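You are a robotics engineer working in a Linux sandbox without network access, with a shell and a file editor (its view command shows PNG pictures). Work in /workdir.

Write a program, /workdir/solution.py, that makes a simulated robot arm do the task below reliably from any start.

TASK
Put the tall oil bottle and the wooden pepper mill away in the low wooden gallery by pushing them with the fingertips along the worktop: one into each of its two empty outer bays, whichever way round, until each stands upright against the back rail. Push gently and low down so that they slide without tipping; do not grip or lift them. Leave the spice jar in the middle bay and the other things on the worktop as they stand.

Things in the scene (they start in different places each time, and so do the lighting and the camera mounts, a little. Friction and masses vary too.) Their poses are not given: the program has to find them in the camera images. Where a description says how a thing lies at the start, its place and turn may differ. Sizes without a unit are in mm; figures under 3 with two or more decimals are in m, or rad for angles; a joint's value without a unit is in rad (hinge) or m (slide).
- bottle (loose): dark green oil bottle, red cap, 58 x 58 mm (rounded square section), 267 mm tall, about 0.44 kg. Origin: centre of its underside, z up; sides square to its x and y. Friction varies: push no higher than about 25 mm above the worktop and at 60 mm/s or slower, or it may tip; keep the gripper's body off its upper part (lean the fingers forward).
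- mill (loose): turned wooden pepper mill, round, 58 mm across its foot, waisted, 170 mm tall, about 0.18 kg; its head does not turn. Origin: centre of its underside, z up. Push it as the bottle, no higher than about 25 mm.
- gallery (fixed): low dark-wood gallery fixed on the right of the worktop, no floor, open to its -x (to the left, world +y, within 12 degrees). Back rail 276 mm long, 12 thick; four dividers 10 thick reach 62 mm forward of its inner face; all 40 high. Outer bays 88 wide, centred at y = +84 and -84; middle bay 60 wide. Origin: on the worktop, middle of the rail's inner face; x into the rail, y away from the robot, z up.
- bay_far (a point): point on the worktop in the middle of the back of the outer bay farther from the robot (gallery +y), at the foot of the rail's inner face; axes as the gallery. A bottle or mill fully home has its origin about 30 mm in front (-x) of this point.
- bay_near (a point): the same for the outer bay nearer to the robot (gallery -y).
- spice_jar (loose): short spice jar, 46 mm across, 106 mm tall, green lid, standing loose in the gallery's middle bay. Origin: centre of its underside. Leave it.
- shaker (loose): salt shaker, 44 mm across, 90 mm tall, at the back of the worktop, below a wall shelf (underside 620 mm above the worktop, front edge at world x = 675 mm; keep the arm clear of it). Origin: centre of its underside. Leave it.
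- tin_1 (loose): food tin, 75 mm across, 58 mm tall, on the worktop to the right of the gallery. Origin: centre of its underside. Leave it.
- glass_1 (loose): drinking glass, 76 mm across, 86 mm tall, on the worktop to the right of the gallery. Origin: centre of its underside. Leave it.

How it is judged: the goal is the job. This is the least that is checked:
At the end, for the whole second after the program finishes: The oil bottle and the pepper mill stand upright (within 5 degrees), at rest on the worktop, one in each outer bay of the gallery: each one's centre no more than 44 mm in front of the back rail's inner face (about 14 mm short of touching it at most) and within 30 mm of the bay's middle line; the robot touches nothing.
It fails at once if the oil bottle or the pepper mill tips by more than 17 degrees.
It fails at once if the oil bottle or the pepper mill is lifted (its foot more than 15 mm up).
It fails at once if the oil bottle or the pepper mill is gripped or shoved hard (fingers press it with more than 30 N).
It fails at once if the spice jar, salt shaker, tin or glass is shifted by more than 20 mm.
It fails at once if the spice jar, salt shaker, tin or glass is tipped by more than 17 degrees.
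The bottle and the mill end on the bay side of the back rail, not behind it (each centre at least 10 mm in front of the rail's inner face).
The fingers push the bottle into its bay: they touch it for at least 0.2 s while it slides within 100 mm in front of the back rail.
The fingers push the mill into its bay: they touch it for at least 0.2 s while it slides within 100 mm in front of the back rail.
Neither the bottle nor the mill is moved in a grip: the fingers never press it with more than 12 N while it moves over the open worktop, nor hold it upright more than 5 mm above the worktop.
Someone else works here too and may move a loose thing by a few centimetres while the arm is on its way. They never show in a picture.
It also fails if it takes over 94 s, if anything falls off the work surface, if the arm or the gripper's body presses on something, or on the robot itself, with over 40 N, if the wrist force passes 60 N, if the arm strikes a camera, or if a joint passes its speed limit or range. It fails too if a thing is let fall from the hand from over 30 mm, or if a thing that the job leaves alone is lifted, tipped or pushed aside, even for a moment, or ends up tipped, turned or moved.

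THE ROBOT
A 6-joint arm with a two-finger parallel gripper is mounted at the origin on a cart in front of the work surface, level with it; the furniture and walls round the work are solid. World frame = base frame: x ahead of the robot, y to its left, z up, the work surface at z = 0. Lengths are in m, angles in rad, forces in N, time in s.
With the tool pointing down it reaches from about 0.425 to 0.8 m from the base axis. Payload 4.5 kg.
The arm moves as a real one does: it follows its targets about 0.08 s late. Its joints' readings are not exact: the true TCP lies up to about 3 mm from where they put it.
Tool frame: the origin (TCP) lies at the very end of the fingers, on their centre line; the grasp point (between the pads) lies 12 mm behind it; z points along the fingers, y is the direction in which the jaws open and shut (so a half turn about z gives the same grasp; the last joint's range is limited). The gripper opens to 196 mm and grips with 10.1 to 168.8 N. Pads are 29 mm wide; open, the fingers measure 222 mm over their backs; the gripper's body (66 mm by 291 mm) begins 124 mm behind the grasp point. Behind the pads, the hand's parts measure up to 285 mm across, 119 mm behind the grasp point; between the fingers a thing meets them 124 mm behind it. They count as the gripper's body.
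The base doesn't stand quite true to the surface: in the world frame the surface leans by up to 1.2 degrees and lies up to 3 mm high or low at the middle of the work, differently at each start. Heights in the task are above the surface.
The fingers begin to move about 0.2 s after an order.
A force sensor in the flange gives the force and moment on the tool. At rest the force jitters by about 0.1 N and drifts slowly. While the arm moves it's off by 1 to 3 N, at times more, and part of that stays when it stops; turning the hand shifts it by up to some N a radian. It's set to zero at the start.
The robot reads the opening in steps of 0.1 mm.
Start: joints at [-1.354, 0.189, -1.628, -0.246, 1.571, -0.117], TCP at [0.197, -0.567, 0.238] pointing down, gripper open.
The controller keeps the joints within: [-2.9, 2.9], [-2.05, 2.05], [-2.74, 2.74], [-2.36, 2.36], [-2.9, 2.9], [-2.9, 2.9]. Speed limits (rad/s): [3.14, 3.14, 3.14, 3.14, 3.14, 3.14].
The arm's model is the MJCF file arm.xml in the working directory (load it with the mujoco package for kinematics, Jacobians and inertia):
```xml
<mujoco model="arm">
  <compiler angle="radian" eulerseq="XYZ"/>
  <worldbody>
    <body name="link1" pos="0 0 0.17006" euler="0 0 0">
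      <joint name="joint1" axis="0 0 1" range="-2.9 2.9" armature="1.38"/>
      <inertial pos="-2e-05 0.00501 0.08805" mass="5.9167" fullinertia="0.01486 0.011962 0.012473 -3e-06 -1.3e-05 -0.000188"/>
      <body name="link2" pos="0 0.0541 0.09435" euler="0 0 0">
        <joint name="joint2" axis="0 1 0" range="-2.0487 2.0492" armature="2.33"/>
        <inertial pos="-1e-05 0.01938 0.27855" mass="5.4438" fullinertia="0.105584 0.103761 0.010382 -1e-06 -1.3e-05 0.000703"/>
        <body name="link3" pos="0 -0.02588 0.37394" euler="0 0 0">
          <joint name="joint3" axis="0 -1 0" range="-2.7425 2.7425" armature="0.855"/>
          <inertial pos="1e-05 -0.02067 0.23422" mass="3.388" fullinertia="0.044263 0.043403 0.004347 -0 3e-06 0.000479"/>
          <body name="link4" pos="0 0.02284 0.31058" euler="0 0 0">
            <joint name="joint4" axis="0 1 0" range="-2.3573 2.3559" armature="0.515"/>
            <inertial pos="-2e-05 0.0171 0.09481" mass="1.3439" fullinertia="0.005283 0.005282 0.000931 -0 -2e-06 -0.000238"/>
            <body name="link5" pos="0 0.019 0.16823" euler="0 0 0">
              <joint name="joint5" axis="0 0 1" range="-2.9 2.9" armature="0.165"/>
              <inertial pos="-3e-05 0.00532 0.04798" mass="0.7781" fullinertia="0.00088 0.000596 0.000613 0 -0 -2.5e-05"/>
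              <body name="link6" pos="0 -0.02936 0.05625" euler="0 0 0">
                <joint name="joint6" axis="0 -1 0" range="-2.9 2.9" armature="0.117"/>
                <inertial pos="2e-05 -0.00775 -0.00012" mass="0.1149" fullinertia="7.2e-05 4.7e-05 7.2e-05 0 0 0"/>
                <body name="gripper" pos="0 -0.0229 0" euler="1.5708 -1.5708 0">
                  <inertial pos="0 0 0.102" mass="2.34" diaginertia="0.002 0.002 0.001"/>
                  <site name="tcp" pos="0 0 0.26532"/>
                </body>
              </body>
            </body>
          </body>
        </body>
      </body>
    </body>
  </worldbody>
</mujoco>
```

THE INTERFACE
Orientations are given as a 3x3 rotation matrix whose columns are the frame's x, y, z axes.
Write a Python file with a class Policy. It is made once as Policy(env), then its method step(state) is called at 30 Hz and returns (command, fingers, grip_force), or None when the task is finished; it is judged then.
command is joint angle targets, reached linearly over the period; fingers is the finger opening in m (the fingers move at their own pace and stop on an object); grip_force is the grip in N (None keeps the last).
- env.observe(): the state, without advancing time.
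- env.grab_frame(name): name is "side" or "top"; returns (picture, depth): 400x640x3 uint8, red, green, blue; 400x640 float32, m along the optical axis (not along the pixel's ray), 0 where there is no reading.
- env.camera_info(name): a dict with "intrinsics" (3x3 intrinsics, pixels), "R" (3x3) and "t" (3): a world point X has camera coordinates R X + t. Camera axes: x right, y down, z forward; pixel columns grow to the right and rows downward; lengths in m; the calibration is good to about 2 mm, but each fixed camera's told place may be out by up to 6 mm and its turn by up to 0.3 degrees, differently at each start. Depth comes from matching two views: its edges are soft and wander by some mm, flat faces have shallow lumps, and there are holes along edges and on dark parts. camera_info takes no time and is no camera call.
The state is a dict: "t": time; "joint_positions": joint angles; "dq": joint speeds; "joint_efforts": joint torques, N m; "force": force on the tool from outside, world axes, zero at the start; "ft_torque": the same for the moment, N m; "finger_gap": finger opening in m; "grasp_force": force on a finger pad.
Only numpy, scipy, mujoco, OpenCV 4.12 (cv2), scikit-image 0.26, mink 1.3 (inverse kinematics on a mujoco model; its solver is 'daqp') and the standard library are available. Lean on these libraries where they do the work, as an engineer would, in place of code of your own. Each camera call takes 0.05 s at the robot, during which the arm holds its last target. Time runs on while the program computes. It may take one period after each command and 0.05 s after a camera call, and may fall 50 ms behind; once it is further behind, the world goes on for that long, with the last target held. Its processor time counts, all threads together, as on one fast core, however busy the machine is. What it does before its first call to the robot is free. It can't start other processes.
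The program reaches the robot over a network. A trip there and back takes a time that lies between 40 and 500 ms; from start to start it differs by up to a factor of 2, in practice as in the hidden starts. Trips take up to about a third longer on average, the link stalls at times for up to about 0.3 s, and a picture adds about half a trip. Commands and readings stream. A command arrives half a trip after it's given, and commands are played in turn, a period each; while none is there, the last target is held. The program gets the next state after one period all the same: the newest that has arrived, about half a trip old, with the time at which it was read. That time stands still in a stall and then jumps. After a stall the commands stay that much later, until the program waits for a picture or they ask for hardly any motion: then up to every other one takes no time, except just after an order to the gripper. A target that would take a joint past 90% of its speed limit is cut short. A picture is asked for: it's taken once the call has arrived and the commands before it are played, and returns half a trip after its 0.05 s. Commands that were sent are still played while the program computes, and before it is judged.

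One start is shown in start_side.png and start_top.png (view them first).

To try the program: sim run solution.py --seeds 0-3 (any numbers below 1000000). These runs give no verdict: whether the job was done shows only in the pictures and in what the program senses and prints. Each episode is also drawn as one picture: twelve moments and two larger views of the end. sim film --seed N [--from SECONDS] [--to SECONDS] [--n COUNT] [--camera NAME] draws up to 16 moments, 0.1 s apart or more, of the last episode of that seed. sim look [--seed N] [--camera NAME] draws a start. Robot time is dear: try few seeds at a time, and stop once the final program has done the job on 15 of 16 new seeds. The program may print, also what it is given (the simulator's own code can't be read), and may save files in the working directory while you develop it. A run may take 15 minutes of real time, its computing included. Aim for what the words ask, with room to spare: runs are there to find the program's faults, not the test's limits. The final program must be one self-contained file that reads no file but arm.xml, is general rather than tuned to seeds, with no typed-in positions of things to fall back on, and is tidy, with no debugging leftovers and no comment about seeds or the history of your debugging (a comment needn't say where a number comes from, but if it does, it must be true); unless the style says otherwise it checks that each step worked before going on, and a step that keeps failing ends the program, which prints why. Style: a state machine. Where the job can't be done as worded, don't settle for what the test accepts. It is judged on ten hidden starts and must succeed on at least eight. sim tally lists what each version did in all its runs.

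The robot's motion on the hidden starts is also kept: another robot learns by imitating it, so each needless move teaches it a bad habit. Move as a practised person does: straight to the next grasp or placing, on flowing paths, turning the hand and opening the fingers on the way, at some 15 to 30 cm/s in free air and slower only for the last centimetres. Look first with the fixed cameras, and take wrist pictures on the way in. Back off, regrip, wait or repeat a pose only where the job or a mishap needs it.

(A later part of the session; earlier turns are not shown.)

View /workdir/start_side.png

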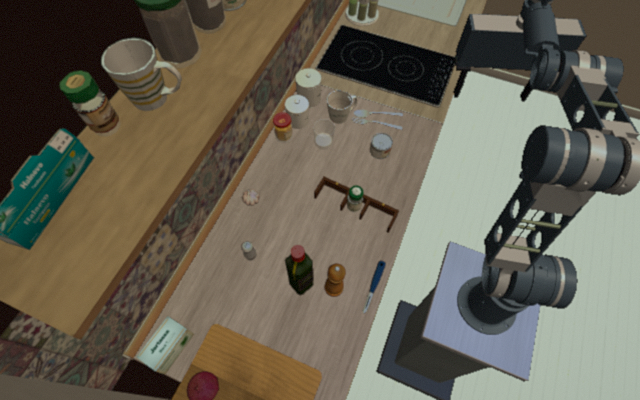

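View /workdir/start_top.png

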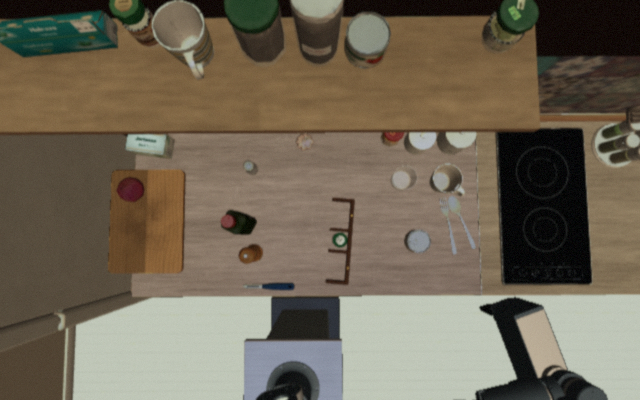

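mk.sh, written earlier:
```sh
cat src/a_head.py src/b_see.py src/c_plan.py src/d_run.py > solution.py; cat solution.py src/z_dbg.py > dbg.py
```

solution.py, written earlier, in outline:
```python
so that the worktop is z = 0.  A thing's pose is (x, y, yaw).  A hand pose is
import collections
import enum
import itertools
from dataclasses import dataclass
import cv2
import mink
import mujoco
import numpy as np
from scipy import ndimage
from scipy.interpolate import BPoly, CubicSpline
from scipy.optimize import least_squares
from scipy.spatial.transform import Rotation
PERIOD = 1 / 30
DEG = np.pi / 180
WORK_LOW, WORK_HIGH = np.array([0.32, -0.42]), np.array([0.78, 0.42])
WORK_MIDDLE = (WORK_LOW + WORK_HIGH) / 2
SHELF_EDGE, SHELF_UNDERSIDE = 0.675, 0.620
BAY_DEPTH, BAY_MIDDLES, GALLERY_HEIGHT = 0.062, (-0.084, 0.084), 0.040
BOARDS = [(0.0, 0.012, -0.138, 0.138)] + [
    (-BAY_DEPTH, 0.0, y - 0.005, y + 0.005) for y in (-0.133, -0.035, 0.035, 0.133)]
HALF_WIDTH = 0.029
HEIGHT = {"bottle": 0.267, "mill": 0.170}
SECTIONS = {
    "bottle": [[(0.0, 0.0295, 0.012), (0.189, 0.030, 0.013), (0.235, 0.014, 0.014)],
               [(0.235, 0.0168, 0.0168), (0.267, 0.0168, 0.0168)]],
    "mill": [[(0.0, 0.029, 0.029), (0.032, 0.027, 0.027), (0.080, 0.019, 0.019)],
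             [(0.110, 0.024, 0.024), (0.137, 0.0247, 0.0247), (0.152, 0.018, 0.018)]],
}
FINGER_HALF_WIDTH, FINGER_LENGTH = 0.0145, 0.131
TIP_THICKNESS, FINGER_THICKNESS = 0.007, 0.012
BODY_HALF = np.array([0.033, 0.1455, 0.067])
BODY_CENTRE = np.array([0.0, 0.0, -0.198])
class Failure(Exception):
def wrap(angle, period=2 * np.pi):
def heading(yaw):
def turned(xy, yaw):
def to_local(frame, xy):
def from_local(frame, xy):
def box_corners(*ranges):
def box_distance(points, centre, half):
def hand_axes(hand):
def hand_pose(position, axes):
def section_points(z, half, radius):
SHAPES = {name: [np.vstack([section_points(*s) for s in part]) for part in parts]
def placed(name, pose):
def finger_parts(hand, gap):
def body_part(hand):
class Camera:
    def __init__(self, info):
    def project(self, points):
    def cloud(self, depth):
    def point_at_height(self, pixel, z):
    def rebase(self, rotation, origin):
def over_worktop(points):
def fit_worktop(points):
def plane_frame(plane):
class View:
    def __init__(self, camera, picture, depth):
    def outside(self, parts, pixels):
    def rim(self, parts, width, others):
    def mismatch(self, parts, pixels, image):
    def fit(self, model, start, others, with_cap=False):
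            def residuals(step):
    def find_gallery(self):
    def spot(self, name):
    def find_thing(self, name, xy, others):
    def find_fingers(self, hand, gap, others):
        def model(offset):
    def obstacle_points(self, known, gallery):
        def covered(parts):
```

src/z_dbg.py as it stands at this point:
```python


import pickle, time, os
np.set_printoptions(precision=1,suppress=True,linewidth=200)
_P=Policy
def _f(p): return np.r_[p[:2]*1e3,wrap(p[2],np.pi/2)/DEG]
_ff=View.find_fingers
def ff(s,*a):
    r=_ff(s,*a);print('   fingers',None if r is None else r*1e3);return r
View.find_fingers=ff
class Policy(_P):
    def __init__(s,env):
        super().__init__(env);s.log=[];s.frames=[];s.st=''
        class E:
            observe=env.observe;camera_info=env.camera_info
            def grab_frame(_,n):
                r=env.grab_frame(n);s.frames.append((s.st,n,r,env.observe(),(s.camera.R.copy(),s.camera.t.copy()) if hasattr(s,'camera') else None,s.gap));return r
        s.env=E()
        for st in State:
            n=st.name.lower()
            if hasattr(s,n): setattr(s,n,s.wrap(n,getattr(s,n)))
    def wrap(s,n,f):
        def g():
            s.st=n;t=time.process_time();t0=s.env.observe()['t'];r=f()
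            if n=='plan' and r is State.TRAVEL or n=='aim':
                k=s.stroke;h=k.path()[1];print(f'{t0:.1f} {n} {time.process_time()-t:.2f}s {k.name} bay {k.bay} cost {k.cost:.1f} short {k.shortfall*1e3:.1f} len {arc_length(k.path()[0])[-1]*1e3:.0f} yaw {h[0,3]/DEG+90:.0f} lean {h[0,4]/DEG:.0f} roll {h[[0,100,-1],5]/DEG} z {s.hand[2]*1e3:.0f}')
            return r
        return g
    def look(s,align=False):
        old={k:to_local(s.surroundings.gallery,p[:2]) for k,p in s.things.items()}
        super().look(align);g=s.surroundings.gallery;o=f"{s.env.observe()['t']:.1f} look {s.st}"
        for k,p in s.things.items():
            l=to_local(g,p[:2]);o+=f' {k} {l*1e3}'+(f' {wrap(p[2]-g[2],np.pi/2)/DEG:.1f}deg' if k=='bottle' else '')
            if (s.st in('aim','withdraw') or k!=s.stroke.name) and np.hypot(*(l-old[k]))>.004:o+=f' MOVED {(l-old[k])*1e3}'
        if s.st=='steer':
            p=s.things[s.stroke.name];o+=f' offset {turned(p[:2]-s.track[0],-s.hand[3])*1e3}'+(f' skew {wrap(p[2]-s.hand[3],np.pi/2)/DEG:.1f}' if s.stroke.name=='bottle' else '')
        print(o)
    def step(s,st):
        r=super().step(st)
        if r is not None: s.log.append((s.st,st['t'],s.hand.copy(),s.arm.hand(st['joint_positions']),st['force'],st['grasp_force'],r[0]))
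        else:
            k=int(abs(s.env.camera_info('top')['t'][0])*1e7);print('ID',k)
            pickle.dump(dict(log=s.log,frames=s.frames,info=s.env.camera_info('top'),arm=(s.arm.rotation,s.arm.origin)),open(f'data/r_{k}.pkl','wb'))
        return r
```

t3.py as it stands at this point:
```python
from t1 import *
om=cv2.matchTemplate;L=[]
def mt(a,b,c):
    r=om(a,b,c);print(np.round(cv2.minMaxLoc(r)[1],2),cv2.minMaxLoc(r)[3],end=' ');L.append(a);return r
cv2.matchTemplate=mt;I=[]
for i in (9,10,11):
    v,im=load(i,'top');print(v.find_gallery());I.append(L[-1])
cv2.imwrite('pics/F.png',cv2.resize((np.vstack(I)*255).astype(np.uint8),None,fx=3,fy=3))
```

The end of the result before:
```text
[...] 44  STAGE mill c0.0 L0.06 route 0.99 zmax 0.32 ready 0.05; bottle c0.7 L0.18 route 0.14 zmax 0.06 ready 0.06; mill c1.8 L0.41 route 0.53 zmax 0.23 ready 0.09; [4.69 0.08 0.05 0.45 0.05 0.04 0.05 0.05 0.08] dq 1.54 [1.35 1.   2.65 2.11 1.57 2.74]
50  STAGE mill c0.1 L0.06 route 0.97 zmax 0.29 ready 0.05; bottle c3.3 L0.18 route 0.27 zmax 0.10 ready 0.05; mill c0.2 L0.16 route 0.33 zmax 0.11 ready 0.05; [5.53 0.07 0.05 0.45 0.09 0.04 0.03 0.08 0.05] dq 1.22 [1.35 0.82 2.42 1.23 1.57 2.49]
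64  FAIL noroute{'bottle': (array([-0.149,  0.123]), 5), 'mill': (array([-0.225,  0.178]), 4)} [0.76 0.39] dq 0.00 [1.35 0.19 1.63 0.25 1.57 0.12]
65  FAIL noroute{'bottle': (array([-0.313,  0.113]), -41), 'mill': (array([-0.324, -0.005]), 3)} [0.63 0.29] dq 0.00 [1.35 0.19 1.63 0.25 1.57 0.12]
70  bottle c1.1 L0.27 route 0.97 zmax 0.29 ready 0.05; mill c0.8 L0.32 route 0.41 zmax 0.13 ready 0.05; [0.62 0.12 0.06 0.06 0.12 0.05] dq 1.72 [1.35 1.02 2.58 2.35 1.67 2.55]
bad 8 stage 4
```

```bash
cd /workdir; sim run dbg.py --seeds 1-2
```

```text
seed 1: stopped at 0.00 s: the program stopped with an error, or used up its computing time (0.0 s)
  peaks (forces smoothed over 0.04 s; joint_speed as a share of its limit): {'wrist_N': 0.0, 'joint_speed': 0.0}
  printed:
    Traceback (most recent call last):
      File "/workdir/dbg.py", line 1066, in step
        r=super().step(st)
      File "/workdir/dbg.py", line 822, in step
        return next(self.commands, None)
      File "/workdir/dbg.py", line 828, in run
        outcome = getattr(self, state.name.lower())()
      File "/workdir/dbg.py", line 1051, in g
        s.st=n;t=time.process_time();t0=s.env.observe()['t'];r=f()
                                        ~~~~~~~~~~~~~^^
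    TypeError: make.<locals>.<lambda>() takes 0 positional arguments but 1 was given
seed 2: stopped at 0.00 s: the program stopped with an error, or used up its computing time (0.0 s)
  peaks (forces smoothed over 0.04 s; joint_speed as a share of its limit): {'wrist_N': 0.0, 'joint_speed': 0.0}
  printed:
    Traceback (most recent call last):
      File "/workdir/dbg.py", line 1066, in step
        r=super().step(st)
      File "/workdir/dbg.py", line 822, in step
        return next(self.commands, None)
      File "/workdir/dbg.py", line 828, in run
        outcome = getattr(self, state.name.lower())()
      File "/workdir/dbg.py", line 1051, in g
        s.st=n;t=time.process_time();t0=s.env.observe()['t'];r=f()
                                        ~~~~~~~~~~~~~^^
    TypeError: make.<locals>.<lambda>() takes 0 positional arguments but 1 was given
2 run
```

```bash
cd /workdir; sed -i 's/observe=env.observe;camera_info=env.camera_info/observe=staticmethod(env.observe);camera_info=staticmethod(env.camera_info)/' src/z_dbg.py; sh mk.sh; wc -l src/*; sim run dbg.py --seeds 1-2
```

```text
  107 src/a_head.py
  225 src/b_see.py
  401 src/c_plan.py
  294 src/d_run.py
   44 src/z_dbg.py
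 1071 total
seed 1: ran (35.08 s, 1.0 s of it while the program computed)
  peaks (forces smoothed over 0.04 s; joint_speed as a share of its limit): {'wrist_N': 11.4, 'joint_speed': 0.48}
  printed:
    0.4 plan 0.65s bottle bay 0 cost 1.1 short 0.4 len 309 yaw 28 lean 23 roll [12.6 11.7 -4. ] z 232
       fingers None
    5.5 look aim bottle [-318.7    6.5] 18.1deg mill [-346.1  167.3]
    5.3 aim 0.24s bottle bay 0 cost 1.0 short 0.1 len 308 yaw 28 lean 24 roll [12.8 10.2 -6.2] z 55
    12.8 look steer bottle [-134.8  -54. ] -24.9deg mill [-346.   167.3] offset [-6.8 -2.8] skew -0.4
    18.5 look confirm bottle [-28.  -81.5] -3.0deg mill [-346.   167.2]
    18.5 plan 0.03s mill bay 1 cost 0.8 short -2.1 len 329 yaw -7 lean 28 roll [-0.3  0.2 -1.1] z 14
       fingers None
    21.6 look aim bottle [-28.4 -81.4] -0.5deg mill [-346.   167.3]
    21.4 aim 0.18s mill bay 1 cost 0.8 short -2.0 len 329 yaw -7 lean 28 roll [-0.3  0.2 -1.2] z 53
    27.8 look steer bottle [-28.3 -81.4] -0.6deg mill [-142.    99.3] offset [-10.6  -1.9]
    32.2 look confirm bottle [-28.4 -81.3] -0.7deg mill [-27.6  85.6]
    33.7 look withdraw bottle [-28.4 -81.4] -0.6deg mill [-28.4  85.7]
    Done: the bottle and the mill stand against the rail.
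    ID 1070469
seed 2: ran (9.88 s, 0.6 s of it while the program computed)
  peaks (forces smoothed over 0.04 s; joint_speed as a share of its limit): {'wrist_N': 1.61, 'joint_speed': 0.32}; upsets: ['bottle was moved 19 mm at 4.0 s']
  printed:
    0.5 plan 0.52s bottle bay 1 cost 0.2 short -2.9 len 178 yaw -9 lean 28 roll [-2.5 -1.8  0.8] z 248
       fingers None
    5.0 look aim bottle [-200.5   88.7] 0.5deg MOVED [ 6.2 17.7] mill [-242.6 -133.4]
    4.8 aim 0.24s bottle bay 1 cost 0.4 short 1.4 len 172 yaw -9 lean 28 roll [ 0. -0.  0.] z 54
    Giving up in STEER: the gallery, the bottle and the mill cannot all be seen standing.
    ID 955576
seed 1 drawn, picture: /workdir/pics/film_29_1.png
seed 2 drawn, picture: /workdir/pics/film_29_2.png
2 run
```

View /workdir/pics/film_29_1.png

```bash
cd /workdir; cat > v5.py <<'E'
import pickle,sys
from solution import *
ims=[]
for k in sys.argv[1:]:
  d=pickle.load(open(f'data/r_{k}.pkl','rb'));arm=Arm(np.zeros(6),*d['arm']);seen=None
  for st,n,(im,z),obs,cam,gap in d['frames']:
    if cam is None or gap is None: continue
    c=Camera(d['info']);c.R,c.t=cam;v=View(c,im,z);h=arm.hand(obs['joint_positions'])
    u0=(c.project(h[:3])-[45,50]).astype(int);s=4
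    I=cv2.resize(im[u0[1]:u0[1]+100,u0[0]:u0[0]+90,::-1],None,fx=s,fy=s,interpolation=cv2.INTER_CUBIC);I=(255*(I/255.)**.7).astype(np.uint8)
    for P in finger_parts(h,gap)+[body_part(h)]: cv2.polylines(I,[cv2.convexHull(((c.project(P)-u0+.5)*s-.5).round().astype(np.int32))],True,(0,255,255),1)
    cv2.putText(I,st,(5,15),0,.5,(255,255,255));ims.append(I)
    print(st,{n:v.spot(n) for n in HEIGHT})
while len(ims)%5: ims.append(0*ims[0])
cv2.imwrite('pics/F.png',np.vstack([np.hstack(ims[i:i+5]) for i in range(0,len(ims),5)]))
E
python v5.py 1070469 955576
```

View /workdir/pics/F.png

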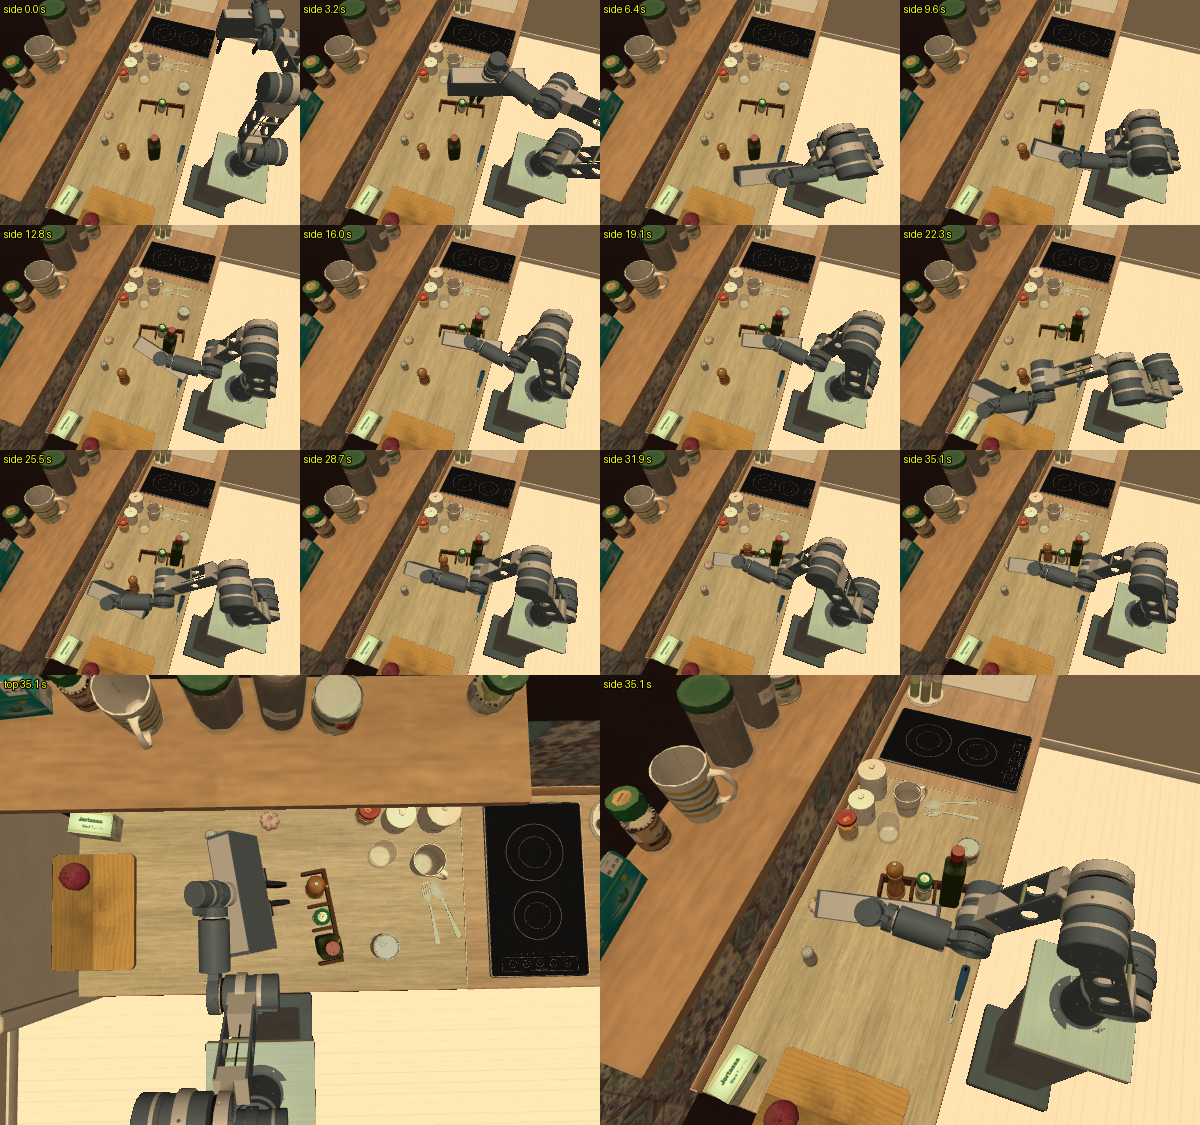

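```text
aim {'bottle': array([0.46239046, 0.1075722 ]), 'mill': array([0.61514744, 0.16144392])}
steer {'bottle': array([ 0.43350529, -0.08291914]), 'mill': array([0.61429046, 0.1600859 ])}
confirm {'bottle': array([ 0.42645658, -0.19136345]), 'mill': array([0.61341495, 0.15962853])}
aim {'bottle': array([ 0.42915974, -0.19204956]), 'mill': array([0.61321743, 0.16193425])}
steer {'bottle': array([ 0.42660259, -0.19227342]), 'mill': array([ 0.58269987, -0.04582765])}
confirm {'bottle': array([ 0.42555118, -0.19213001]), 'mill': array([ 0.58942833, -0.16080332])}
withdraw {'bottle': array([ 0.42858331, -0.19172162]), 'mill': array([ 0.58838568, -0.15668612])}
aim {'bottle': array([0.64237659, 0.02860473]), 'mill': array([0.43494027, 0.10640852])}
steer {'bottle': array([ 0.63350679, -0.0311175 ]), 'mill': None}
steer {'bottle': array([ 0.63239603, -0.03280783]), 'mill': None}
steer {'bottle': array([ 0.62959553, -0.03301369]), 'mill': None}
```

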